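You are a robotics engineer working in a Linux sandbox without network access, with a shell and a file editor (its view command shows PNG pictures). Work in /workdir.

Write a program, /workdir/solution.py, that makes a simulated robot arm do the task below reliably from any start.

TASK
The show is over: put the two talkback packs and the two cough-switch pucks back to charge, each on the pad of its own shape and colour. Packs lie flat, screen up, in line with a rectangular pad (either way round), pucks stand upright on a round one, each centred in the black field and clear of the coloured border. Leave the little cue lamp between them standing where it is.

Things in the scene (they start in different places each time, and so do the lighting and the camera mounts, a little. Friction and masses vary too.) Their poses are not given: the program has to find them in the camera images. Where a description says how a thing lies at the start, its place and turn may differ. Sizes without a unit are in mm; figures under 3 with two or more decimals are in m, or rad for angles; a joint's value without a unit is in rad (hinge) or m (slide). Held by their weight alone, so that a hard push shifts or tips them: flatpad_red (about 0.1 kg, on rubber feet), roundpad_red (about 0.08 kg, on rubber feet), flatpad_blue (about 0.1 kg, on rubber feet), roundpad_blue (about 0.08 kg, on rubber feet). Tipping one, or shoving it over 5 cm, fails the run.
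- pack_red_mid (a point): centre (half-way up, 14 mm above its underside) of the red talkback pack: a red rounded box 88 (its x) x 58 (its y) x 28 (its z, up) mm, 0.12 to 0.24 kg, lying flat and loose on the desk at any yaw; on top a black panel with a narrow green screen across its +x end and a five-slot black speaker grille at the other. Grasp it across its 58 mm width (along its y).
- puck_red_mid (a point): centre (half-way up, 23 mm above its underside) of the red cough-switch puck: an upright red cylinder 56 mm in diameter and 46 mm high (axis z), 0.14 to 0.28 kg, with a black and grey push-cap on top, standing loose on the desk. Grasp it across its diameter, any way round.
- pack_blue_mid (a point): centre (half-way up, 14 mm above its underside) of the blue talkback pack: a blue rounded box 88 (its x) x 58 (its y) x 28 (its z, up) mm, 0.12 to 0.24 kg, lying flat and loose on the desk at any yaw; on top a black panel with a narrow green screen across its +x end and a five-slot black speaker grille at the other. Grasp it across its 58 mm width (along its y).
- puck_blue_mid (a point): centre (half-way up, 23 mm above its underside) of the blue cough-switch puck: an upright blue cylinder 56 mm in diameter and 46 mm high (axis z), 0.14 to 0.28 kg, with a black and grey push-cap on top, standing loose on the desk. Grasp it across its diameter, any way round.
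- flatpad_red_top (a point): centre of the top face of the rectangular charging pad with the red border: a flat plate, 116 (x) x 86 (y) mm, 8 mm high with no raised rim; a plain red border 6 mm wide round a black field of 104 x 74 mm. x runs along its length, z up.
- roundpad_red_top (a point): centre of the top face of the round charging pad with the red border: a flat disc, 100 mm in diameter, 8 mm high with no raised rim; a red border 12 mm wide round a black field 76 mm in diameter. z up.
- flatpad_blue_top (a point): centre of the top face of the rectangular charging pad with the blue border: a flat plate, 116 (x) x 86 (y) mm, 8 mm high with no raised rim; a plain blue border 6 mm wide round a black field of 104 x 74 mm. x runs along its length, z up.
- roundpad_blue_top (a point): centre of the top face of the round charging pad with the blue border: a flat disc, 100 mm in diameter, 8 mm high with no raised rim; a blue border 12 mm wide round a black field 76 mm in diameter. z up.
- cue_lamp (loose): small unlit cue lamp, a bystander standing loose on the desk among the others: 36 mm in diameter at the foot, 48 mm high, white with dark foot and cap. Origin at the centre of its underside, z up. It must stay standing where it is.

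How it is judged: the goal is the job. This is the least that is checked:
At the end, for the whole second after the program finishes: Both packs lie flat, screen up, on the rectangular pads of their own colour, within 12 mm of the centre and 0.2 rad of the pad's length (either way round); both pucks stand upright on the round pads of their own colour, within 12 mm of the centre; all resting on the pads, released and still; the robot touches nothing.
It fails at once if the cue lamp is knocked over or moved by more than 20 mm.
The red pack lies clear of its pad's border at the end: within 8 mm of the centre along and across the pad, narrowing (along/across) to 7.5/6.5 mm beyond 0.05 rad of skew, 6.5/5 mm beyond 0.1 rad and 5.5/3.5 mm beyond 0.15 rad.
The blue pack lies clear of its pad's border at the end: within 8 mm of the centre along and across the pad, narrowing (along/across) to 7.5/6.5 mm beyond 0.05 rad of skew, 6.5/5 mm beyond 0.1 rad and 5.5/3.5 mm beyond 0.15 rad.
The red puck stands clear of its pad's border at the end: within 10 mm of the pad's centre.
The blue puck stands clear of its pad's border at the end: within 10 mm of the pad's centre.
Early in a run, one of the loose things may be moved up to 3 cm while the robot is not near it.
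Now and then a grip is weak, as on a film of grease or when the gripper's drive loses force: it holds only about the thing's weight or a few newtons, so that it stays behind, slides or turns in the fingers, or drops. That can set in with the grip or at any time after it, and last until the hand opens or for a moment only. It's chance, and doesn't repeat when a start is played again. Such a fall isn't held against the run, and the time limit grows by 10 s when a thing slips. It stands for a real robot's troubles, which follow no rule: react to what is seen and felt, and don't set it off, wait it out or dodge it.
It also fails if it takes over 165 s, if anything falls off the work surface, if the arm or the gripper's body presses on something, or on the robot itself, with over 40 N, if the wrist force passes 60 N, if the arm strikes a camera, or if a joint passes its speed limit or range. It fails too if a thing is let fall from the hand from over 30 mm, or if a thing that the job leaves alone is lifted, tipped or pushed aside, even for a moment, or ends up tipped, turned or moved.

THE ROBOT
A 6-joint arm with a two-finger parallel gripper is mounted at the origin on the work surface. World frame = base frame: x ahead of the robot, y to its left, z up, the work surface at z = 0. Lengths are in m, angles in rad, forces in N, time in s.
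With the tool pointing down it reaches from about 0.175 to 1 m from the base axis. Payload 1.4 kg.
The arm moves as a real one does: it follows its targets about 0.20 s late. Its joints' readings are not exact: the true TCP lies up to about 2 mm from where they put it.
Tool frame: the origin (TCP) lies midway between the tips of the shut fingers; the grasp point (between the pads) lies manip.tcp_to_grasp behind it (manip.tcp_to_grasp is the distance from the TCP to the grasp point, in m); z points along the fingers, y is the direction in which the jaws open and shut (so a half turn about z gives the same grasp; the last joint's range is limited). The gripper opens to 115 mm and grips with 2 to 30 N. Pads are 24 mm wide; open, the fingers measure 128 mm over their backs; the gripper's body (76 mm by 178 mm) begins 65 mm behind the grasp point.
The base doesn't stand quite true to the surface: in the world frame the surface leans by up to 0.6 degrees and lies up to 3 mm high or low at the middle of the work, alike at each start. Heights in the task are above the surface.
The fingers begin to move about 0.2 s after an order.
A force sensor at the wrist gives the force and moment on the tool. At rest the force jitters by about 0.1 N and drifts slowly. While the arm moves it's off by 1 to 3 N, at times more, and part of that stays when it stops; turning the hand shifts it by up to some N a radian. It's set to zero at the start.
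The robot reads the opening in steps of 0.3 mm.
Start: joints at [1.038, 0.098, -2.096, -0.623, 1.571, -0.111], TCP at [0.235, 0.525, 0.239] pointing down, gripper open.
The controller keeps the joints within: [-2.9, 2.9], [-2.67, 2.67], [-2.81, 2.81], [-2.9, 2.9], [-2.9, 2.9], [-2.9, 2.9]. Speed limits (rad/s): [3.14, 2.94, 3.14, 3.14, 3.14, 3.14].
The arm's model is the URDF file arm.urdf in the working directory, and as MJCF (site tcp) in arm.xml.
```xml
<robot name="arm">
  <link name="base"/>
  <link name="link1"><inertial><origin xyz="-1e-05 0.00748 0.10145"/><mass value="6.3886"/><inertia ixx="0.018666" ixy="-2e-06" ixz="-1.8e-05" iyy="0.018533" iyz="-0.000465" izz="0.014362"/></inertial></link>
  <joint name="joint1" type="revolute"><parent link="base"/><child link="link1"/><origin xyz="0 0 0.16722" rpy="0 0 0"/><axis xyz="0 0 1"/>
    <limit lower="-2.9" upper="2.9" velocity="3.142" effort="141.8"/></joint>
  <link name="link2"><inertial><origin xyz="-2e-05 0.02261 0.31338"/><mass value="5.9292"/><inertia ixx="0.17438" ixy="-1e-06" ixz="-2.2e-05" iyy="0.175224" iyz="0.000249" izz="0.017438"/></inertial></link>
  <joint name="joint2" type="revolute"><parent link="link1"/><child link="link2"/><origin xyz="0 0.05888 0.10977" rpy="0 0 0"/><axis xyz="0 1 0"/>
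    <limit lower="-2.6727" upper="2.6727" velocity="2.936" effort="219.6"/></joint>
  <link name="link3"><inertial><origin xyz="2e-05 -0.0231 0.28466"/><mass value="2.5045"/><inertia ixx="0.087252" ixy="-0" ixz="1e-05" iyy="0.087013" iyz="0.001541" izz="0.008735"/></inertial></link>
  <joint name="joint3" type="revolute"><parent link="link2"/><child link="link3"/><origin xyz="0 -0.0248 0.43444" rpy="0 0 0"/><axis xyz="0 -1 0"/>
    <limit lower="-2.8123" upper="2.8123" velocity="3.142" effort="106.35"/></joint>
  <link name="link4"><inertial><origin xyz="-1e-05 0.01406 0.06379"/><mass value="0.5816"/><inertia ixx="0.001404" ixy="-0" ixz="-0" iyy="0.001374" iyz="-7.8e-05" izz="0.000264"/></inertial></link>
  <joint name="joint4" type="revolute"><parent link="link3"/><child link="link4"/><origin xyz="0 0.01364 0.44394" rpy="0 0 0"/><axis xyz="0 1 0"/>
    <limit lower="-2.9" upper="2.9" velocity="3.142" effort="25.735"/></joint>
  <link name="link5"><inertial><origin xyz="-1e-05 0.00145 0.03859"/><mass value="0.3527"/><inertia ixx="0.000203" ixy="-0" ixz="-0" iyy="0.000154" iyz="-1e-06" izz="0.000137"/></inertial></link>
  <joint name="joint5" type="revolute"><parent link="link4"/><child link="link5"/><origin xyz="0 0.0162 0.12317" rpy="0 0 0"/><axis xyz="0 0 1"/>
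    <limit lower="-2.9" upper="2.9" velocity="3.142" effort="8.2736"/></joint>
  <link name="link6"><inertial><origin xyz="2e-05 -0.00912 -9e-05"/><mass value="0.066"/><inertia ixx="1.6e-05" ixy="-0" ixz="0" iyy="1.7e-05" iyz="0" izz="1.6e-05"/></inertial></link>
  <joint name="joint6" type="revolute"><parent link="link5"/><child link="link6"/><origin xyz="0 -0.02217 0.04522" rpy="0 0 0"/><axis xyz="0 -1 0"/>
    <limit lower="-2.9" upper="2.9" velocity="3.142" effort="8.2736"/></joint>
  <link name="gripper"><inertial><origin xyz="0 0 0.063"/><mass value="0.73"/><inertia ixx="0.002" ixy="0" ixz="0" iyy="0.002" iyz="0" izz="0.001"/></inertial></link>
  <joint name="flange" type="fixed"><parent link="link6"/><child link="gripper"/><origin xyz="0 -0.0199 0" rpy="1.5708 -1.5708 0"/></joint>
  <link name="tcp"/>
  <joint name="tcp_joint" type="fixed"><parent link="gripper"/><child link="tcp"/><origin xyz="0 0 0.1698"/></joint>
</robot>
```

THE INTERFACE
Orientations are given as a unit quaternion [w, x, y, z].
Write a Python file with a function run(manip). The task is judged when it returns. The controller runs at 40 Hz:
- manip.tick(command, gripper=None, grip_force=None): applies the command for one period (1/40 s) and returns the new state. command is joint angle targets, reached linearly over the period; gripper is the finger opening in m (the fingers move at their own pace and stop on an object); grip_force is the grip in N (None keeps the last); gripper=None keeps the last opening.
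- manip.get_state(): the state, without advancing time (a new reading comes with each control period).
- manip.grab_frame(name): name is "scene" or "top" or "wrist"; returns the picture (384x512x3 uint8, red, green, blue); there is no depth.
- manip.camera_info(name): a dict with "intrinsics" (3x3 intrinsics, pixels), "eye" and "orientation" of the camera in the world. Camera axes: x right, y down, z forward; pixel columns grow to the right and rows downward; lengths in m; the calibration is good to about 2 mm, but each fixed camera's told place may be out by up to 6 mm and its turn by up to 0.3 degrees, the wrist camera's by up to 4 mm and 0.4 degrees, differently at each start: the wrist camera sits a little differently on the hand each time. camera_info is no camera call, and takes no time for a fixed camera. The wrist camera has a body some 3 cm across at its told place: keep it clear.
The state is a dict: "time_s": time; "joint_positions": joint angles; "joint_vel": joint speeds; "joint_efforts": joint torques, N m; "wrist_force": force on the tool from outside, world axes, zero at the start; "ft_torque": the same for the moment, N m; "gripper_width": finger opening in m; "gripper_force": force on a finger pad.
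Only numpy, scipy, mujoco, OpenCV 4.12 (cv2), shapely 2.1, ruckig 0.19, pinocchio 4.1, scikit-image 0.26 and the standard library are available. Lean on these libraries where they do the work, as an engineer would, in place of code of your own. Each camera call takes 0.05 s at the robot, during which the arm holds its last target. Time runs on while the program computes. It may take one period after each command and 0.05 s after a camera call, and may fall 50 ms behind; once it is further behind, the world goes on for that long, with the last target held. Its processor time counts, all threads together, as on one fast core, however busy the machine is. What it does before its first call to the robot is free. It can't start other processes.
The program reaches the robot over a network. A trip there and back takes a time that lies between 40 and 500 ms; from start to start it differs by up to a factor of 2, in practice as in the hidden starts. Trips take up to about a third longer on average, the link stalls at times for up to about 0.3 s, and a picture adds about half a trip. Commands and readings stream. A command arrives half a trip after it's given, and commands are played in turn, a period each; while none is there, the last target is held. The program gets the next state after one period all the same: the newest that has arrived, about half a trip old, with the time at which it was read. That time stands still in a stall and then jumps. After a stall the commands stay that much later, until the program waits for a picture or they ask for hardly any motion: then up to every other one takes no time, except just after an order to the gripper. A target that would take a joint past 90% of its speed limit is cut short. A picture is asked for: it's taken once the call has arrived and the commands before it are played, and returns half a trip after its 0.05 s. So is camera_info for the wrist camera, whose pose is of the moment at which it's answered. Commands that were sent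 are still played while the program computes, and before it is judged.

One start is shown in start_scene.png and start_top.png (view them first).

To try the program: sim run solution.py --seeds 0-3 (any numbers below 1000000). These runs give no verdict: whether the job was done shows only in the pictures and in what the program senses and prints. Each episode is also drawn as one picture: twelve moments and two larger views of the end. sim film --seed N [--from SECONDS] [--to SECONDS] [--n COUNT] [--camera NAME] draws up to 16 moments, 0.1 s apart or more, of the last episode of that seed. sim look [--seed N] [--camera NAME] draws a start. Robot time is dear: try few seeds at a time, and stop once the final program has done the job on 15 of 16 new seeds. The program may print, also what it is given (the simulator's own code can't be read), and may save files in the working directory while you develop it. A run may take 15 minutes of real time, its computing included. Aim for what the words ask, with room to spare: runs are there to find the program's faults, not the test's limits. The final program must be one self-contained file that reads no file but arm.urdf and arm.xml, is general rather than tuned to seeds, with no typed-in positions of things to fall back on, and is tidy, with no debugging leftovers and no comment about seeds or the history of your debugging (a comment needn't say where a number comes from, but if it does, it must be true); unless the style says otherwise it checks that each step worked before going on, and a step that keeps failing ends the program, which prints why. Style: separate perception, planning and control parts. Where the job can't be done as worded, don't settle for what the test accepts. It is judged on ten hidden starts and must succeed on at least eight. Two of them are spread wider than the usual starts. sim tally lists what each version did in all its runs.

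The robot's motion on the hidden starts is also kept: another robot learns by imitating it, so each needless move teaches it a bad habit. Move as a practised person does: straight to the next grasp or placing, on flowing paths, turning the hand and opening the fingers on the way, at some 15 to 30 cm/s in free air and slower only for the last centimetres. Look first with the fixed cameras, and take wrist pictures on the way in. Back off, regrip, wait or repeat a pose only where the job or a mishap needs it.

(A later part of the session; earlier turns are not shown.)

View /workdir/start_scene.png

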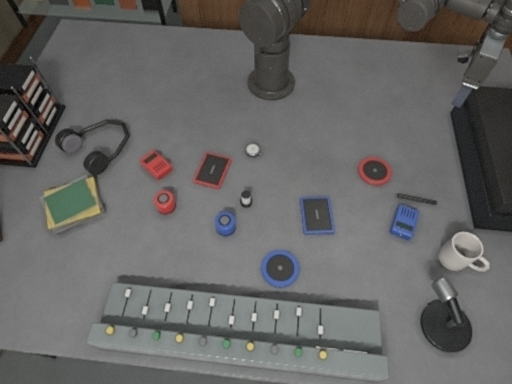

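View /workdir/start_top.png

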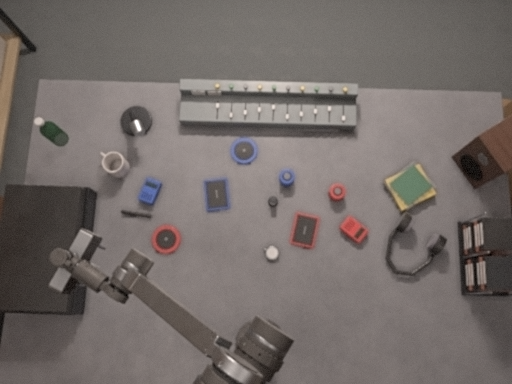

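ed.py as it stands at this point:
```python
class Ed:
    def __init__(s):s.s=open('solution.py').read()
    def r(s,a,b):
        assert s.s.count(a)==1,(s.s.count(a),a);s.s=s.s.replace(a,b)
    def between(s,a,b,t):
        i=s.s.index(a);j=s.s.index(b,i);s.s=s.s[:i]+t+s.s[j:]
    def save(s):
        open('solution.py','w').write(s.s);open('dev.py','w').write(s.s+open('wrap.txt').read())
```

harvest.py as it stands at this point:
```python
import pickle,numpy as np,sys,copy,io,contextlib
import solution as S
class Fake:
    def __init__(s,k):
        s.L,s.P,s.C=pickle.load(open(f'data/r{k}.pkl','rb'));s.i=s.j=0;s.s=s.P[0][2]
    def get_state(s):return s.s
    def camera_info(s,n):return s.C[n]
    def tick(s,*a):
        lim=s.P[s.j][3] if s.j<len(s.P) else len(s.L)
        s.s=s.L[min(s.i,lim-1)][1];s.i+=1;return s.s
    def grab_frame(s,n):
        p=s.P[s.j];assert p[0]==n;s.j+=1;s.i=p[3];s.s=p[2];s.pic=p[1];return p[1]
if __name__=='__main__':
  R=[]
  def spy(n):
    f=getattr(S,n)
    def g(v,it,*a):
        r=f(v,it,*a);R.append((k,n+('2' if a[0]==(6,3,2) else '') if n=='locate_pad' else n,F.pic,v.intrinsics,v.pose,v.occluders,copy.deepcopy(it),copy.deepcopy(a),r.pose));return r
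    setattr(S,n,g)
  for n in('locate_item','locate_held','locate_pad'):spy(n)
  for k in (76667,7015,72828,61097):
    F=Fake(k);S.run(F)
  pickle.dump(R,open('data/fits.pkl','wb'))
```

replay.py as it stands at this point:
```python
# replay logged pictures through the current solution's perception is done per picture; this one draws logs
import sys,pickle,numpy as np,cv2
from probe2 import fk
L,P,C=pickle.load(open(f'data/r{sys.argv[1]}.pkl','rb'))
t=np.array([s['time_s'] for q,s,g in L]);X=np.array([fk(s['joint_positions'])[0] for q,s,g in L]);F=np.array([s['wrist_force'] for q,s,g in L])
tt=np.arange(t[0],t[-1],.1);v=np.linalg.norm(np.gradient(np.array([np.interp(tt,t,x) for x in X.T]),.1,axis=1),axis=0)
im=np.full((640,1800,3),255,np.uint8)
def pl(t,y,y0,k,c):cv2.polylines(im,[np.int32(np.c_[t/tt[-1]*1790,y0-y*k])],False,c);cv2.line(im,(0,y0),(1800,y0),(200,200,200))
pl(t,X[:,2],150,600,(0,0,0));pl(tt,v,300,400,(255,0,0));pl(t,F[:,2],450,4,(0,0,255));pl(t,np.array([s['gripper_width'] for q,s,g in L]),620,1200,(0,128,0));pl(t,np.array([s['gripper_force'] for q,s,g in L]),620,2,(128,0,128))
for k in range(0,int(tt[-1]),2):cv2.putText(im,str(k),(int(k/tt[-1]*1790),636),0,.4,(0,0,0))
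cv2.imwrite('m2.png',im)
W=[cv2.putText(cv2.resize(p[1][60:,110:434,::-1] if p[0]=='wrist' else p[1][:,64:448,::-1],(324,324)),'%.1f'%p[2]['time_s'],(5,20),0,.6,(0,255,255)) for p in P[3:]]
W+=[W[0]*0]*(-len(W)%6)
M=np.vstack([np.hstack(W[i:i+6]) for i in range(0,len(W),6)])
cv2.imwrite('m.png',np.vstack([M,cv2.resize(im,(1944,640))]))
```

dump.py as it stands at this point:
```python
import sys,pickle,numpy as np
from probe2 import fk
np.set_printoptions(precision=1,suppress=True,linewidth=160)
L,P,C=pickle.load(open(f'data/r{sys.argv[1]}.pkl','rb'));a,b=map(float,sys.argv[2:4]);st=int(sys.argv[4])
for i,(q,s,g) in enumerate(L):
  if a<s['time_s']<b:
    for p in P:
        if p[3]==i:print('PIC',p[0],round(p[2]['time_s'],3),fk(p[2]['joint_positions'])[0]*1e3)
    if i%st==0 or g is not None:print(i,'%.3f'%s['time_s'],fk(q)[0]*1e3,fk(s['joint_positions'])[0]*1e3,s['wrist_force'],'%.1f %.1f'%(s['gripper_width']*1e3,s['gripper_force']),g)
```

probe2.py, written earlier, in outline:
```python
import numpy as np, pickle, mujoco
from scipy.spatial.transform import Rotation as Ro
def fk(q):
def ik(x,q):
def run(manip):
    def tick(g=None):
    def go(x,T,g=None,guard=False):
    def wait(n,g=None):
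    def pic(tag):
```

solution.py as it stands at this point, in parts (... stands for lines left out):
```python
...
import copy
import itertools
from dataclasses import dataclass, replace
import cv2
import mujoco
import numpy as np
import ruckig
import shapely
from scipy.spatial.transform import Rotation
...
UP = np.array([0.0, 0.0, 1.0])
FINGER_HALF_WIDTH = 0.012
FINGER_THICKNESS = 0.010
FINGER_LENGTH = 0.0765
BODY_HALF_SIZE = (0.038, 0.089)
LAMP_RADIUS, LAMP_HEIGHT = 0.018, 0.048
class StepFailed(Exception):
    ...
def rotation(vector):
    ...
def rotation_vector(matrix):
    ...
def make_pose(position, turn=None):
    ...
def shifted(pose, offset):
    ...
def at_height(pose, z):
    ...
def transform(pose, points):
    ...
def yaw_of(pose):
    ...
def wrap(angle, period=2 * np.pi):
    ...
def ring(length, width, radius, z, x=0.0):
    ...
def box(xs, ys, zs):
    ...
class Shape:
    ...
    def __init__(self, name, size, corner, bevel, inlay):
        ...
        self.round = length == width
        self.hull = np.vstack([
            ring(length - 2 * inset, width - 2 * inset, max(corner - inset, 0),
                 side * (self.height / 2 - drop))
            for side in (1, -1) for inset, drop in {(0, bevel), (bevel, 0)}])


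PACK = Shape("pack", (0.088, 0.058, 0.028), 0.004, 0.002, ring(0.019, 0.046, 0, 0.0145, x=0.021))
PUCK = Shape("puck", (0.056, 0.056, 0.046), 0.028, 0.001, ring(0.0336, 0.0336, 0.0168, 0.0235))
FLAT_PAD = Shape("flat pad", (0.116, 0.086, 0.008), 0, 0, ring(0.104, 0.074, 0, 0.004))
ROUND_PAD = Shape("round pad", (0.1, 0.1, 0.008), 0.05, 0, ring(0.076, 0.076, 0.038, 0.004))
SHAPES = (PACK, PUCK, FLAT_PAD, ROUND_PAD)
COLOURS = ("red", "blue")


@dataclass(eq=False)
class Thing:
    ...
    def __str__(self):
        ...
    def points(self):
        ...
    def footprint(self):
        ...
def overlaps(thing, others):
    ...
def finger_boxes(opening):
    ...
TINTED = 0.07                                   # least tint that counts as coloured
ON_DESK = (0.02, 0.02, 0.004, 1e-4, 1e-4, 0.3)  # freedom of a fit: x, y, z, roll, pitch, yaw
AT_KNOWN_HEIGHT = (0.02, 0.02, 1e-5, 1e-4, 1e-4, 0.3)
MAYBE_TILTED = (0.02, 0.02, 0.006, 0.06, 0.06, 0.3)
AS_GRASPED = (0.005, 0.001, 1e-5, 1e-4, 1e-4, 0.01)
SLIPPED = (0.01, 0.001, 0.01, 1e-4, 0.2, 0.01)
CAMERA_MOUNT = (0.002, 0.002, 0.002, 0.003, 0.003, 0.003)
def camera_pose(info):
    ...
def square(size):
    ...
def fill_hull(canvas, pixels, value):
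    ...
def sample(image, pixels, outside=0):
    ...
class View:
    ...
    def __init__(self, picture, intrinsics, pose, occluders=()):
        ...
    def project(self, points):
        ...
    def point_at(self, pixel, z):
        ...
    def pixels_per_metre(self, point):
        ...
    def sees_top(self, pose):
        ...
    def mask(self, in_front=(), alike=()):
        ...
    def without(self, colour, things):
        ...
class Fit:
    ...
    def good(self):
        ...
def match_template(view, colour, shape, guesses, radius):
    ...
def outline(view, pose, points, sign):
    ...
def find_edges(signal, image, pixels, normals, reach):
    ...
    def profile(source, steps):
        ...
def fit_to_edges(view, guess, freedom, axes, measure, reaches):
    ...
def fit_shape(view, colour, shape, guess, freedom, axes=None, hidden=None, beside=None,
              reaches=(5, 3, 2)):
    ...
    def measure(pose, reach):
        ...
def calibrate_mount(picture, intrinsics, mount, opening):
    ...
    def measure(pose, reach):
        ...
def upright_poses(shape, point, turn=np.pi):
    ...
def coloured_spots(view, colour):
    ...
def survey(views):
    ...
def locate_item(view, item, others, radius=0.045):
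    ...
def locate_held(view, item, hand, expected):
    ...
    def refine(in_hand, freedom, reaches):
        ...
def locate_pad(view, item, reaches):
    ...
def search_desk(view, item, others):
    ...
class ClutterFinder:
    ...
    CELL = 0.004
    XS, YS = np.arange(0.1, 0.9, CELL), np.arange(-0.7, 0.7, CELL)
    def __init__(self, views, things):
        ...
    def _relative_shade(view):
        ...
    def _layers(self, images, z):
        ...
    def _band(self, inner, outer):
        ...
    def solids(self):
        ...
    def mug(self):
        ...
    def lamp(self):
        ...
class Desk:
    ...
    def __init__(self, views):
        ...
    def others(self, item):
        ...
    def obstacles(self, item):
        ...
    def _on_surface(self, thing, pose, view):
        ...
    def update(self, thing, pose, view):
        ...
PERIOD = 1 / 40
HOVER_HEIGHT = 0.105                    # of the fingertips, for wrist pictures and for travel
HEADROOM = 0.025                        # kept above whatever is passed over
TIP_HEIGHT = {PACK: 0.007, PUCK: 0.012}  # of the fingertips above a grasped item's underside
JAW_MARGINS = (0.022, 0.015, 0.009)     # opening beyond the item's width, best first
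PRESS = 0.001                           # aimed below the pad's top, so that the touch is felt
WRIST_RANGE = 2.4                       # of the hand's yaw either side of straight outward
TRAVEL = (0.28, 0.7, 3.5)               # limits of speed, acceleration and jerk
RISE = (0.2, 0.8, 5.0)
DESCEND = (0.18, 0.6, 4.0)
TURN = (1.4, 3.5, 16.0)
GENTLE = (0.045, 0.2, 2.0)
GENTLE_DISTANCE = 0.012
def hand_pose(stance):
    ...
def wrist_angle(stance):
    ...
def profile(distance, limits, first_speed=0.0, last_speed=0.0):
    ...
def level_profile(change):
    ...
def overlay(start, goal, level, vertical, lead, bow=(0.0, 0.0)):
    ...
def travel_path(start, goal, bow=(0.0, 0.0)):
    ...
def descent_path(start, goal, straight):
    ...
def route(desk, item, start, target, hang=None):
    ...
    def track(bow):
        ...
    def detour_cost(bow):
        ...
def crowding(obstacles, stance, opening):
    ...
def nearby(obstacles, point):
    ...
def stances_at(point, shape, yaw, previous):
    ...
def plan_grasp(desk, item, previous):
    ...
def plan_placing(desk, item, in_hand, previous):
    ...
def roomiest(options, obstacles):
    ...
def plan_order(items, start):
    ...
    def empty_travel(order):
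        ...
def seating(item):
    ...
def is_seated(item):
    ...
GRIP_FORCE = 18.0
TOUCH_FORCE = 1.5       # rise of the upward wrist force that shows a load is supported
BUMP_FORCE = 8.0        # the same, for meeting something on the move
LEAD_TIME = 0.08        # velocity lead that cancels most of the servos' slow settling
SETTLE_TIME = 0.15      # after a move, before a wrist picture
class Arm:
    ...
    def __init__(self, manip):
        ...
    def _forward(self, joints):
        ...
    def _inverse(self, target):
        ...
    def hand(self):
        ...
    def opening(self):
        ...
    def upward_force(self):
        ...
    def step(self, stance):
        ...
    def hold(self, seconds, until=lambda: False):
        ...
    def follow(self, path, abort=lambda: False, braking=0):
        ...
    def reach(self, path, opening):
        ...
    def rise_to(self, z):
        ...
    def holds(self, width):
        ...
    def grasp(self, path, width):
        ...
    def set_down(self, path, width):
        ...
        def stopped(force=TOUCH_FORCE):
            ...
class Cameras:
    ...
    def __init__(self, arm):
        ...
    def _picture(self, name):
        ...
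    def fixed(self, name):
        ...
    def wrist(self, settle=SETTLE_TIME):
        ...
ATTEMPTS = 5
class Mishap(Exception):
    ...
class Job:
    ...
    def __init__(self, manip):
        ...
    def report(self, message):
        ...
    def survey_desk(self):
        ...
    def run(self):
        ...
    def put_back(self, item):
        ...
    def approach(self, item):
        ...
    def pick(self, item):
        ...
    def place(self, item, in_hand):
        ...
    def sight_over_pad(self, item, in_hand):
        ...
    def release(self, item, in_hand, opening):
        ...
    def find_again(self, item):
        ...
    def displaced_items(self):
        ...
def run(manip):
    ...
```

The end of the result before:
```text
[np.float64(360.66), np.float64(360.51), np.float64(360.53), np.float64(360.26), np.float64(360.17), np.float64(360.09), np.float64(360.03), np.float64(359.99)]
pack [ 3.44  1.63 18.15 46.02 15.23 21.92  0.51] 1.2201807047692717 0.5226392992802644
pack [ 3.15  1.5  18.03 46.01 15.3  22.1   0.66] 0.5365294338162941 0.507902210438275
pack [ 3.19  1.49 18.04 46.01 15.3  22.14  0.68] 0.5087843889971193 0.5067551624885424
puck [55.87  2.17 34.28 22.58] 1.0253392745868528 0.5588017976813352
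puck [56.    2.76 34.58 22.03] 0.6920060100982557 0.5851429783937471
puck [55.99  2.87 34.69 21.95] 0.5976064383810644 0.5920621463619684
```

```bash
cd /workdir; python - <<'E'
from ed import Ed
e=Ed()
e.between('PACK = Shape(','FLAT_PAD =','''# The items' outlines and inlays are sized as they appear in wrist pictures.
PACK = Shape("pack", (0.0874, 0.0574, 0.028), 0.0032, 0.0015, ring(0.018, 0.046, 0, 0.0153, x=0.022))
PUCK = Shape("puck", (0.056, 0.056, 0.046), 0.028, 0.0028, ring(0.0346, 0.0346, 0.0173, 0.022))
''')
e.save()
E
cp solution.py sol_bak.py; python - <<'E'
import harvest,dev
for k in (76667,7015,72828,61097):dev._run(harvest.Fake(k))
E
python replay.py 61097; python dump.py 61097 5.4 7.2 2
```

View /workdir/m.png

```text
       locate_item [463.3 283.5   9.3] tilt 0.00 score 0.97 189
       locate_held [537.2  21.5 112.2] tilt 0.00 score 0.99 191
       locate_pad [532.4  17.8   0.8] tilt 0.00 score 1.00 86
       fit_shape [533.7  17.6  18.5] tilt 0.00 score 0.98 200
       locate_pad [531.6  17.9   0.6] tilt 0.00 score 0.97 140
 11.3 s  blue pack seated, 2.1 mm off centre, skew 0.007 rad
       locate_item [ 400.5 -279.    10. ] tilt 0.00 score 1.00 193
       locate_held [ 505.5 -434.3  112.2] tilt 0.00 score 0.98 190
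       locate_pad [ 506.2 -438.     1.4] tilt 0.00 score 0.99 94
       fit_shape [ 509.6 -439.4   19.5] tilt 0.00 score 0.97 199
       locate_pad [ 505.4 -436.6    0.7] tilt 0.00 score 0.96 137
 21.3 s  the red pack is not seen to sit in the middle of its pad
146 5.417 [405.7 195.9   2.1] [405.8 195.9   3.5] [-0.6 -1.1 -0.3] 80.0 0.0 None
148 5.467 [405.7 195.9   2.1] [405.6 195.8   2.7] [-0.8 -1.3 -0.5] 80.0 0.0 None
150 5.508 [405.7 195.9   2.1] [405.5 195.8   2.4] [-0.8 -1.6 -0.3] 79.7 0.0 None
152 5.550 [405.7 195.9   2.1] [405.6 195.8   2.3] [-0.6 -1.6 -0.4] 76.5 0.0 None
154 5.625 [405.7 195.9   2.1] [405.8 195.9   2.5] [-0.8 -1.6 -0.3] 66.6 0.0 None
156 5.642 [405.7 195.9   2.1] [405.8 195.9   2.5] [-0.8 -1.6 -0.2] 64.0 0.0 None
158 5.725 [405.7 195.9   2.1] [405.9 195.9   2.5] [-0.8 -1.5 -1.1] 57.9 18.0 None
160 5.767 [405.7 195.9   2.5] [405.9 195.9   2.5] [-0.7 -1.6 -1.7] 57.9 18.0 None
162 5.817 [405.7 195.9   4.5] [405.9 195.9   2.5] [-1.  -1.8 -0.6] 57.9 18.0 None
164 5.858 [405.7 195.9   8.7] [405.9 195.9   2.5] [-1.4 -1.9  1.3] 57.9 18.0 None
166 5.908 [405.6 195.9  15.6] [405.9 195.9   2.5] [-1.  -1.7  0.9] 57.9 13.0 None
168 5.967 [405.5 195.8  24.5] [405.9 195.9   2.4] [-1.  -1.7  0.9] 57.9 11.2 None
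170 6.017 [405.3 195.8  35.1] [405.9 195.9   2.4] [-1.  -1.6  0.8] 57.9 11.0 None
172 6.058 [405.2 195.8  46.1] [405.9 195.9   2.4] [-0.9 -1.6  0.7] 57.9 11.0 None
174 6.125 [405.1 195.7  56.9] [405.7 195.8   2.5] [-0.6 -1.2 -1.4] 57.9 11.0 None
176 6.167 [405.1 195.4  67. ] [405.3 195.7   3.3] [-0.5 -1.2 -1.5] 57.9 11.0 None
178 6.217 [405.  193.8  77. ] [404.9 195.6   5.7] [-1.  -1.2 -1.7] 57.9 11.0 None
180 6.267 [404.7 190.5  86.8] [404.6 195.5  10.3] [-0.9 -0.5 -2.3] 57.9 11.0 None
182 6.317 [404.4 184.8  95.3] [404.4 195.4  16.9] [-1.4 -0.7 -1.9] 57.9 11.0 None
184 6.367 [404.  176.8 101.7] [404.4 195.4  25.3] [-0.5 -1.  -1.9] 57.3 10.8 None
186 6.400 [403.6 166.7 105.6] [404.8 195.6  31.8] [-1.2 -1.1 -0.5] 46.9 0.0 None
188 6.467 [403.5 158.3 105.8] [405.4 195.8  45.6] [-0.7 -1.6 -0.8] 25.6 0.0 None
190 6.500 [403.5 151.5 105.7] [405.7 195.7  52.7] [-0.  -1.5 -0.5] 15.1 0.0 None
192 6.550 [403.6 146.3 105.2] [406.1 194.9  63.2] [-1.  -1.1 -0.5] 5.2 0.0 None
194 6.608 [403.7 143.5 105. ] [406.4 192.5  75.1] [-0.8 -0.3 -0.6] 1.5 0.0 None
196 6.658 [403.8 143.  104.9] [406.5 188.7  84.5] [ 0.5 -0.4  1.1] 0.6 0.0 None
198 6.717 [403.8 144.7 104.8] [406.7 182.1  94. ] [-1.4 -0.8  1.6] 0.6 0.0 None
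200 6.767 [403.8 146.3 104.9] [406.8 175.2 100. ] [-2.  -1.5  0.4] 0.6 0.0 None
202 6.800 [403.8 146.3 105.3] [406.7 170.4 102.8] [-1.1 -1.5  0.5] 0.6 0.0 None
204 6.850 [403.8 146.3 105. ] [406.2 163.3 105.2] [-0.3 -0.7 -0.3] 0.6 0.0 None
Traceback (most recent call last):
  File "/workdir/dev.py", line 1005, in put_back
    self.place(item, self.pick(item))
    ~~~~~~~~~~^^^^^^^^^^^^^^^^^^^^^^^
  File "/workdir/dev.py", line 1053, in place
    return self.release(item, in_hand, opening)
           ~~~~~~~~~~~~^^^^^^^^^^^^^^^^^^^^^^^^
  File "/workdir/dev.py", line 1089, in release
    raise Mishap("is not seen to sit in the middle of its pad")
dev.Mishap: is not seen to sit in the middle of its pad

During handling of the above exception, another exception occurred:

Traceback (most recent call last):
  File "<stdin>", line 2, in <module>
  File "/workdir/dev.py", line 1115, in run
    Job(manip).run()
    ~~~~~~~~~~~~~~^^
  File "/workdir/dev.py", line 992, in run
    self.put_back(item)
    ~~~~~~~~~~~~~^^^^^^
  File "/workdir/dev.py", line 1012, in put_back
    self.find_again(item)
    ~~~~~~~~~~~~~~~^^^^^^
  File "/workdir/dev.py", line 1096, in find_again
    match = search_desk(self.cameras.fixed(name), item, self.desk.others(item))
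                        ~~~~~~~~~~~~~~~~~~^^^^^^
  File "/workdir/dev.py", line 950, in fixed
    return View(self._picture(name), info["intrinsics"], camera_pose(info))
                ~~~~~~~~~~~~~^^^^^^
  File "/workdir/dev.py", line 944, in _picture
    picture = self.manip.grab_frame(name)
  File "/workdir/harvest.py", line 12, in grab_frame
    p=s.P[s.j];assert p[0]==n;s.j+=1;s.i=p[3];s.s=p[2];s.pic=p[1];return p[1]
                      ^^^^^^^
AssertionError
```

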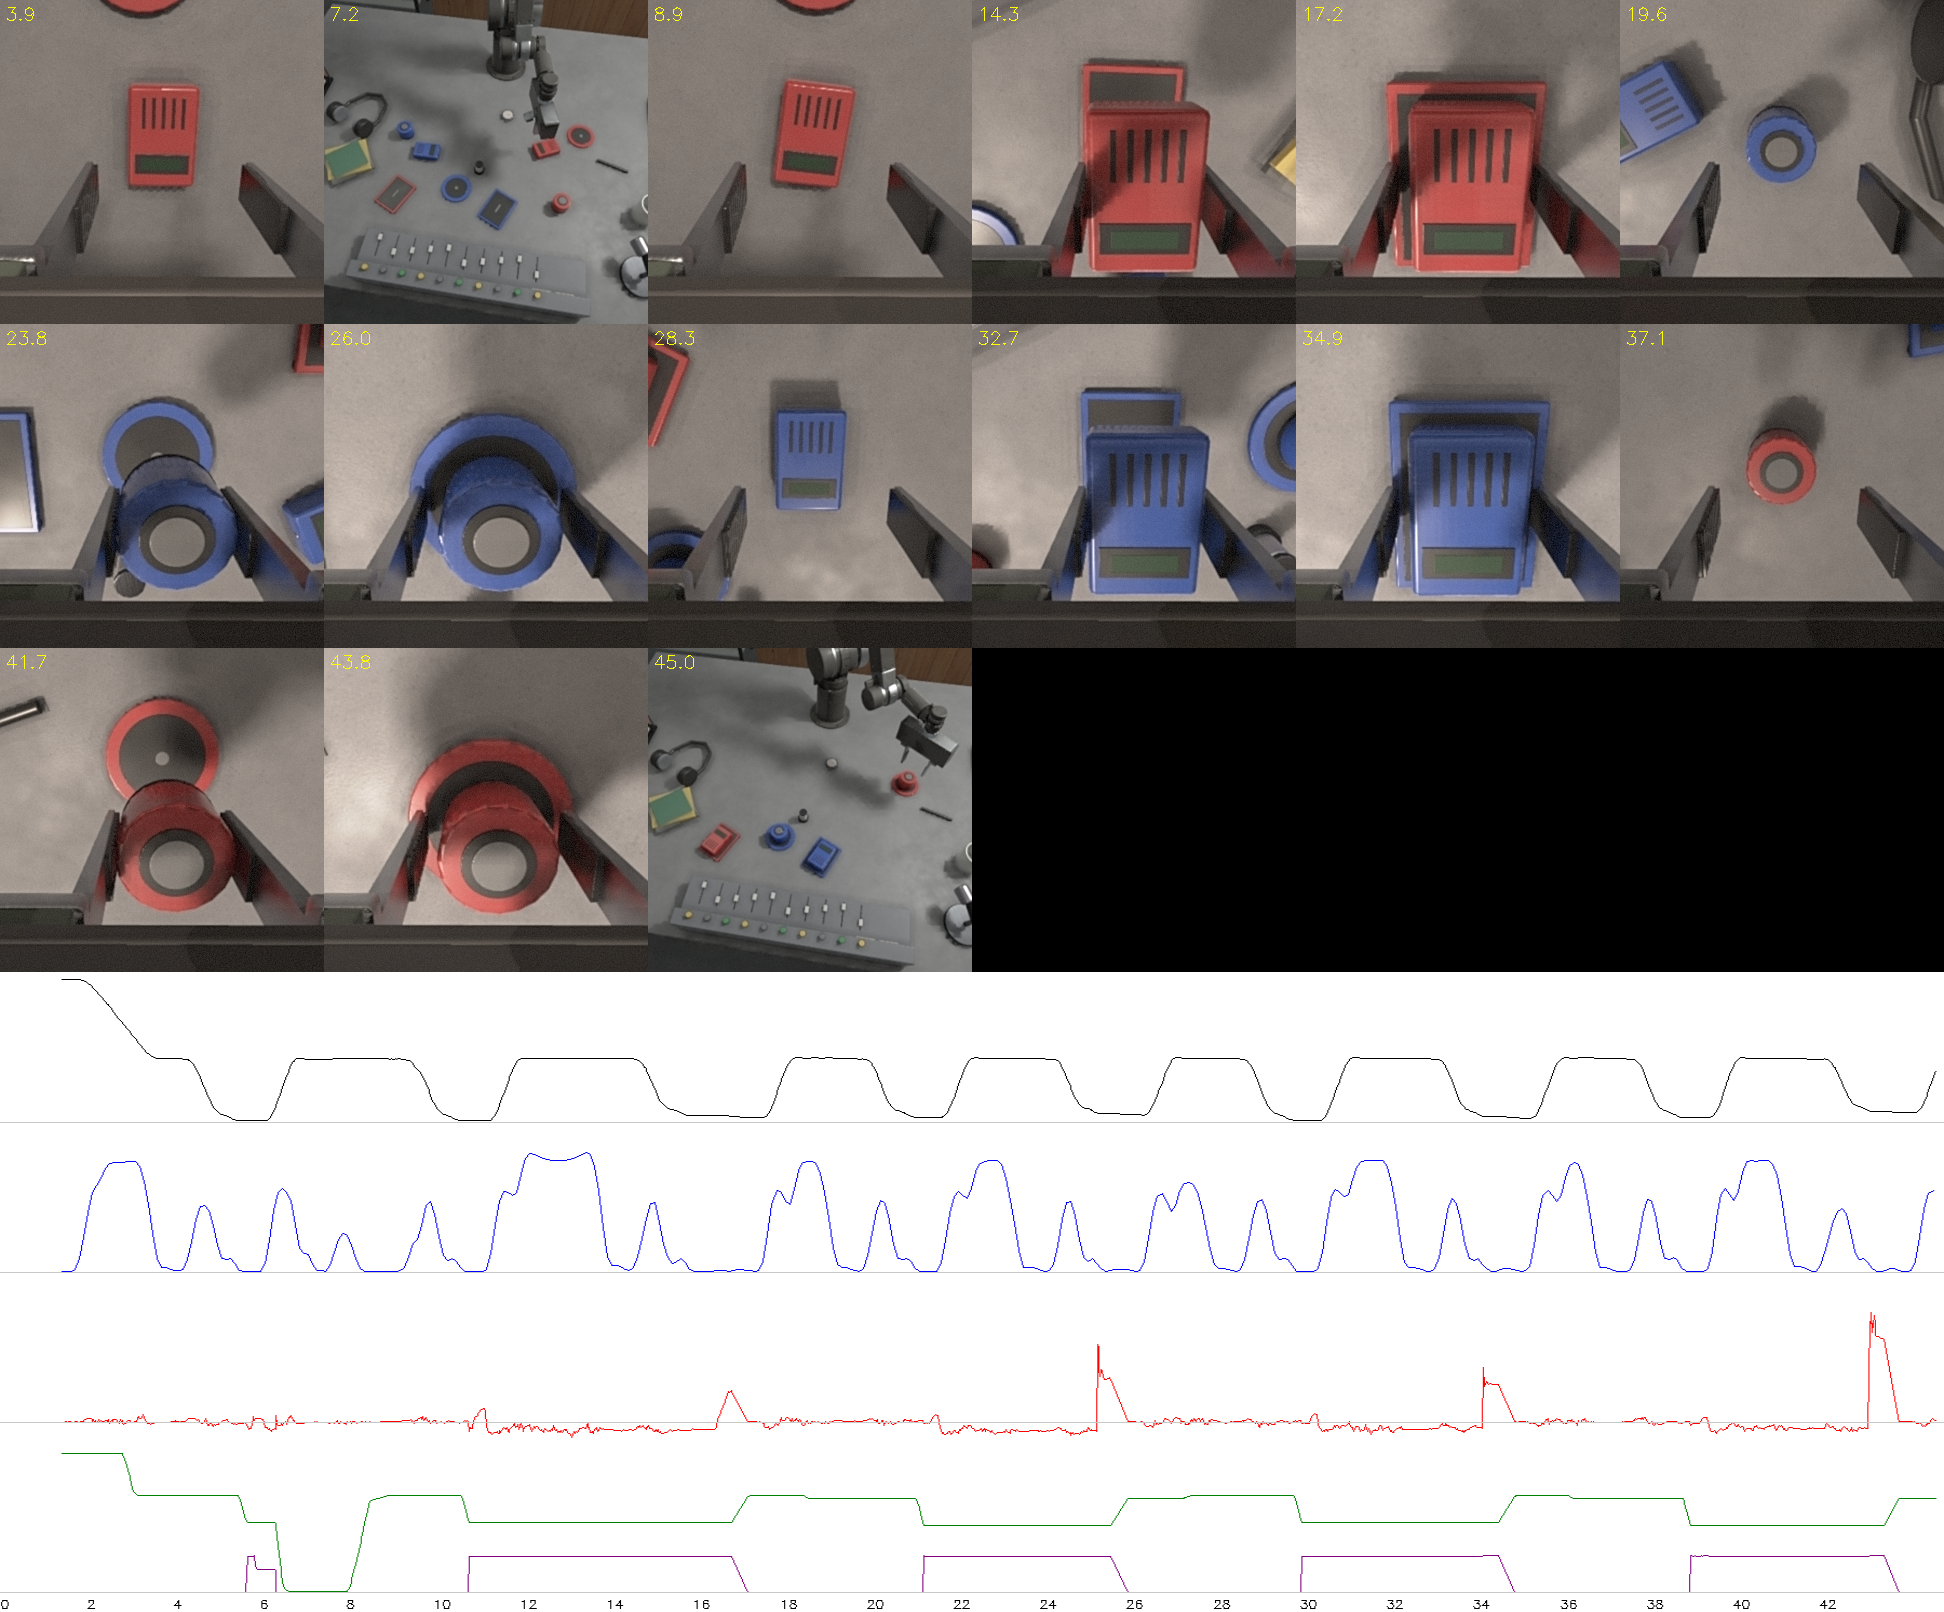

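```bash
cd /workdir; cat > t11.py <<'E'
import harvest,solution as S,numpy as np,sys
from probe2 import fk
np.set_printoptions(precision=1,suppress=True,linewidth=200)
S.is_seated=lambda it:S.seating(it)[0]<.008
S.Job.report=lambda s,m:None
lh=S.locate_held
def lh2(v,it,h,e):
    global HS;r=lh(v,it,h,e);HS=(round(r.score,2),round((np.linalg.inv(h)@r.pose-e)[0,3]*1e3,1));return r
S.locate_held=lh2
rel=S.Job.release
def r2(s,it,ih,op):
    a,b=F.P[F.j-1][3],F.P[F.j][3];f0=F.L[a][1]['wrist_force'][2];c=[l for l in F.L[a+30:b] if l[1]['wrist_force'][2]-f0>2.5 and fk(l[1]['joint_positions'])[0][2]<.03] or [F.L[b-1]]
    zc=fk(c[0][1]['joint_positions'])[0][2];pred=it.pad.pose[2,3]+.004+it.shape.height/2+ih[2,3];p0=it.pad.pose.copy()
    rel(s,it,ih,op);H=s.arm.hand();T=lambda d:H[:3,:3].T@d[:3,3]*1e3
    print('%-10s'%it,'felt-pred %5.1f'%((zc-pred)*1e3),'held',*HS,'pad2-pad1',T(it.pad.pose-p0),'item-inhand',T(it.pose-H@ih),'item-pad',T(it.pose-it.pad.pose),'hand-cmd',H[:3,:3].T@(H[:3,3]-fk(F.L[b-1][0])[0])*1e3)
S.Job.release=r2
for k in sys.argv[1:]:
    F=harvest.Fake(k);print(k);S.run(F)
E
python t11.py 76667 7015 72828 61097; python dump.py 61097 42.6 43.9 1
```

```text
76667
blue pack  felt-pred  -0.1 held 0.99 -0.5 pad2-pad1 [-0.7 -0.4  0.2] item-inhand [ 2.1  0.7 -1.5] item-pad [  1.9   0.9 -18. ] hand-cmd [-0.8 -0.2  0.7]
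red pack   felt-pred  -0.7 held 0.98 -1.1 pad2-pad1 [-1.2 -1.1  0.7] item-inhand [ 1.7 -0.  -3.2] item-pad [  4.9   1.3 -18.8] hand-cmd [0.2 0.2 0.1]
blue puck  felt-pred   0.5 held 0.96 -1.9 pad2-pad1 [0.2 0.1 0.6] item-inhand [ 0.8 -0.4 -1.4] item-pad [ -0.4  -0.5 -28.2] hand-cmd [ 0.4 -0.2 -0.2]
red puck   felt-pred  -0.6 held 0.91 -1.6 pad2-pad1 [ 0.1  0.6 -0.4] item-inhand [ 1.4  0.1 -1.8] item-pad [  0.1  -0.9 -28. ] hand-cmd [ 0.2 -0.5 -0.4]
7015
blue puck  felt-pred  -1.8 held 0.91 -2.2 pad2-pad1 [ 0.5 -0.1  0.3] item-inhand [ 1.9 -0.3 -3. ] item-pad [ -0.1   0.6 -27.5] hand-cmd [-0.1  0.5 -0.4]
red puck   felt-pred  -1.0 held 0.98 -0.7 pad2-pad1 [-0.4  0.2  0.2] item-inhand [ 1.2  0.1 -2.7] item-pad [  0.9   0.6 -27.5] hand-cmd [ 0.5  0.3 -0.5]
blue pack  felt-pred   1.0 held 1.0 -0.5 pad2-pad1 [-0.4 -0.4 -0.3] item-inhand [ 1.2 -0.  -1.9] item-pad [  1.7   0.6 -18.9] hand-cmd [ 0.6  0.1 -0.4]
red pack   felt-pred   0.6 held 1.0 0.3 pad2-pad1 [-0.6 -0.5  0.4] item-inhand [ 0.8 -0.1 -1.4] item-pad [  3.1   0.7 -19.1] hand-cmd [ 0.5  0.2 -0.3]
72828
1470 42.608 [318.5 321.6  23. ] [318.5 321.1  51.5] [ 2.  -1.3 -1.7] 55.6 18.0 None
1471 42.633 [318.5 321.6  21.9] [318.1 320.8  47.7] [ 2.5 -1.7 -1.6] 55.6 18.0 None
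1472 42.650 [318.5 321.6  20.9] [317.9 320.7  45.2] [ 2.6 -1.4 -1.6] 55.6 18.0 None
1473 42.675 [318.5 321.6  19.8] [317.6 320.4  41.7] [ 2.6 -1.1 -2.2] 55.6 18.0 None
1474 42.700 [318.5 321.6  18.7] [317.3 320.2  38.6] [ 2.6 -0.5 -2.3] 55.6 18.0 None
1475 42.717 [318.5 321.6  17.7] [317.2 320.1  36.8] [ 2.9 -1.4 -2.1] 55.6 18.0 None
1476 42.742 [318.5 321.6  16.9] [317.  320.   34.2] [ 2.2 -1.2 -1.4] 55.6 18.0 None
1477 42.775 [318.5 321.6  16.1] [316.9 319.9  31.5] [ 2.3 -1.6 -2.4] 55.6 18.0 None
1478 42.800 [318.5 321.6  15.6] [317.  319.9  29.9] [ 1.9 -1.9 -2. ] 55.6 18.0 None
1479 42.825 [318.5 321.6  15.2] [317.1 320.   28.6] [ 2.  -1.8 -2.1] 55.6 18.0 None
1480 42.842 [318.5 321.6  15. ] [317.2 320.2  27.9] [ 2.2 -1.5 -2.1] 55.6 18.0 None
1481 42.867 [318.5 321.6  14.9] [317.5 320.4  27.1] [ 2.2 -1.6 -2.4] 55.6 18.0 None
1482 42.875 [318.5 321.6  14.8] [317.6 320.4  26.9] [ 2.4 -1.7 -2.3] 55.6 18.0 None
1483 42.900 [318.5 321.6  14.9] [318.  320.7  26.2] [ 2.5 -1.7 -1.8] 55.6 18.0 None
1484 42.925 [318.5 321.6  15.1] [318.3 321.   25.6] [ 2.8 -1.8 -1.5] 55.6 18.0 None
1485 42.967 [318.5 321.6  15.3] [318.8 321.3  24.6] [ 2.2 -1.2 -1.6] 55.6 18.0 None
1486 42.992 [318.5 321.6  15.4] [319.  321.5  23.8] [ 2.6 -1.3 -1.6] 55.6 18.0 None
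1487 43.008 [318.5 321.6  15.5] [319.1 321.6  23.3] [ 2.7 -1.3 -1.7] 55.6 18.0 None
1488 43.033 [318.5 321.6  15.5] [319.2 321.7  22.4] [ 2.8 -1.5 -1.4] 55.6 18.0 None
1489 43.058 [318.5 321.6  15.5] [319.2 321.7  21.5] [ 2.7 -1.3 -1.6] 55.6 18.0 None
1490 43.083 [318.5 321.6  15.5] [319.2 321.7  20.5] [ 2.4 -1.3 -1.5] 55.6 18.0 None
1491 43.108 [318.5 321.6  15.5] [319.1 321.6  19.5] [ 2.2 -1.5 -1.7] 55.6 18.0 None
1492 43.158 [318.5 321.6  15.5] [319.1 321.5  18. ] [-5.9 -8.2 25.2] 55.6 18.0 None
1493 43.167 [318.5 321.6  15.5] [319.2 321.6  18. ] [-4.5 -7.6 21.6] 55.6 18.0 0.078
1494 43.183 [318.5 321.6  15.5] [319.5 321.9  17.9] [-5.8 -7.7 27.4] 55.6 18.0 None
1495 43.208 [318.5 321.6  15.5] [319.9 322.1  18. ] [-4.  -6.7 22.4] 55.6 18.0 None
1496 43.258 [318.5 321.6  15.5] [320.2 322.3  17.9] [-6.  -8.1 26.6] 55.6 18.1 None
1497 43.283 [318.5 321.6  15.5] [320.2 322.4  17.9] [-5.1 -7.4 24.7] 55.6 18.1 None
1498 43.300 [318.5 321.6  15.5] [320.3 322.4  17.9] [-3.7 -6.4 21.7] 55.6 18.1 None
1499 43.325 [318.5 321.6  15.5] [320.3 322.4  17.9] [-4.1 -6.8 21.3] 55.6 18.1 None
1500 43.350 [318.5 321.6  15.5] [320.2 322.4  17.9] [-4.2 -6.8 21.3] 55.6 18.1 None
1501 43.375 [318.5 321.6  15.5] [320.3 322.4  17.9] [-4.3 -6.9 21.3] 55.6 18.1 None
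1502 43.400 [318.5 321.6  15.5] [320.3 322.4  17.9] [-4.4 -6.9 21.1] 55.6 18.1 None
1503 43.425 [318.5 321.6  15.5] [320.3 322.4  17.9] [-4.4 -6.9 21. ] 55.6 18.1 None
1504 43.450 [318.5 321.6  15.5] [320.3 322.4  17.9] [-4.4 -6.9 20.9] 55.6 18.1 None
1505 43.475 [318.5 321.6  15.5] [320.3 322.4  17.9] [-4.4 -7.  20.8] 55.6 18.1 None
1506 43.500 [318.5 321.6  15.5] [320.3 322.4  17.9] [-4.4 -7.  20.7] 55.6 18.1 None
PIC wrist 43.808 [319.2 321.6  15.9]
1507 43.833 [318.5 321.6  15.6] [319.1 321.6  15.8] [ 2.4 -1.7 -0. ] 77.7 0.0 None
1508 43.858 [318.5 321.6  15.9] [319.1 321.6  15.8] [ 2.3 -1.7  0.2] 78.0 0.0 None
1509 43.892 [318.5 321.6  16.6] [319.  321.6  15.8] [ 2.3 -1.7  0.1] 78.0 0.0 None
Traceback (most recent call last):
  File "/workdir/solution.py", line 1005, in put_back
    self.place(item, self.pick(item))
    ~~~~~~~~~~^^^^^^^^^^^^^^^^^^^^^^^
  File "/workdir/solution.py", line 1053, in place
    return self.release(item, in_hand, opening)
           ~~~~~~~~~~~~^^^^^^^^^^^^^^^^^^^^^^^^
  File "/workdir/t11.py", line 14, in r2
    rel(s,it,ih,op);H=s.arm.hand();T=lambda d:H[:3,:3].T@d[:3,3]*1e3
    ~~~^^^^^^^^^^^^
  File "/workdir/solution.py", line 1089, in release
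    raise Mishap("is not seen to sit in the middle of its pad")
solution.Mishap: is not seen to sit in the middle of its pad

During handling of the above exception, another exception occurred:

Traceback (most recent call last):
  File "/workdir/t11.py", line 18, in <module>
    F=harvest.Fake(k);print(k);S.run(F)
                               ~~~~~^^^
  File "/workdir/solution.py", line 1115, in run
    Job(manip).run()
    ~~~~~~~~~~~~~~^^
  File "/workdir/solution.py", line 992, in run
    self.put_back(item)
    ~~~~~~~~~~~~~^^^^^^
  File "/workdir/solution.py", line 1012, in put_back
    self.find_again(item)
    ~~~~~~~~~~~~~~~^^^^^^
  File "/workdir/solution.py", line 1096, in find_again
    match = search_desk(self.cameras.fixed(name), item, self.desk.others(item))
                        ~~~~~~~~~~~~~~~~~~^^^^^^
  File "/workdir/solution.py", line 950, in fixed
    return View(self._picture(name), info["intrinsics"], camera_pose(info))
                ~~~~~~~~~~~~~^^^^^^
  File "/workdir/solution.py", line 944, in _picture
    picture = self.manip.grab_frame(name)
  File "/workdir/harvest.py", line 12, in grab_frame
    p=s.P[s.j];assert p[0]==n;s.j+=1;s.i=p[3];s.s=p[2];s.pic=p[1];return p[1]
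                      ^^^^^^^
AssertionError
```

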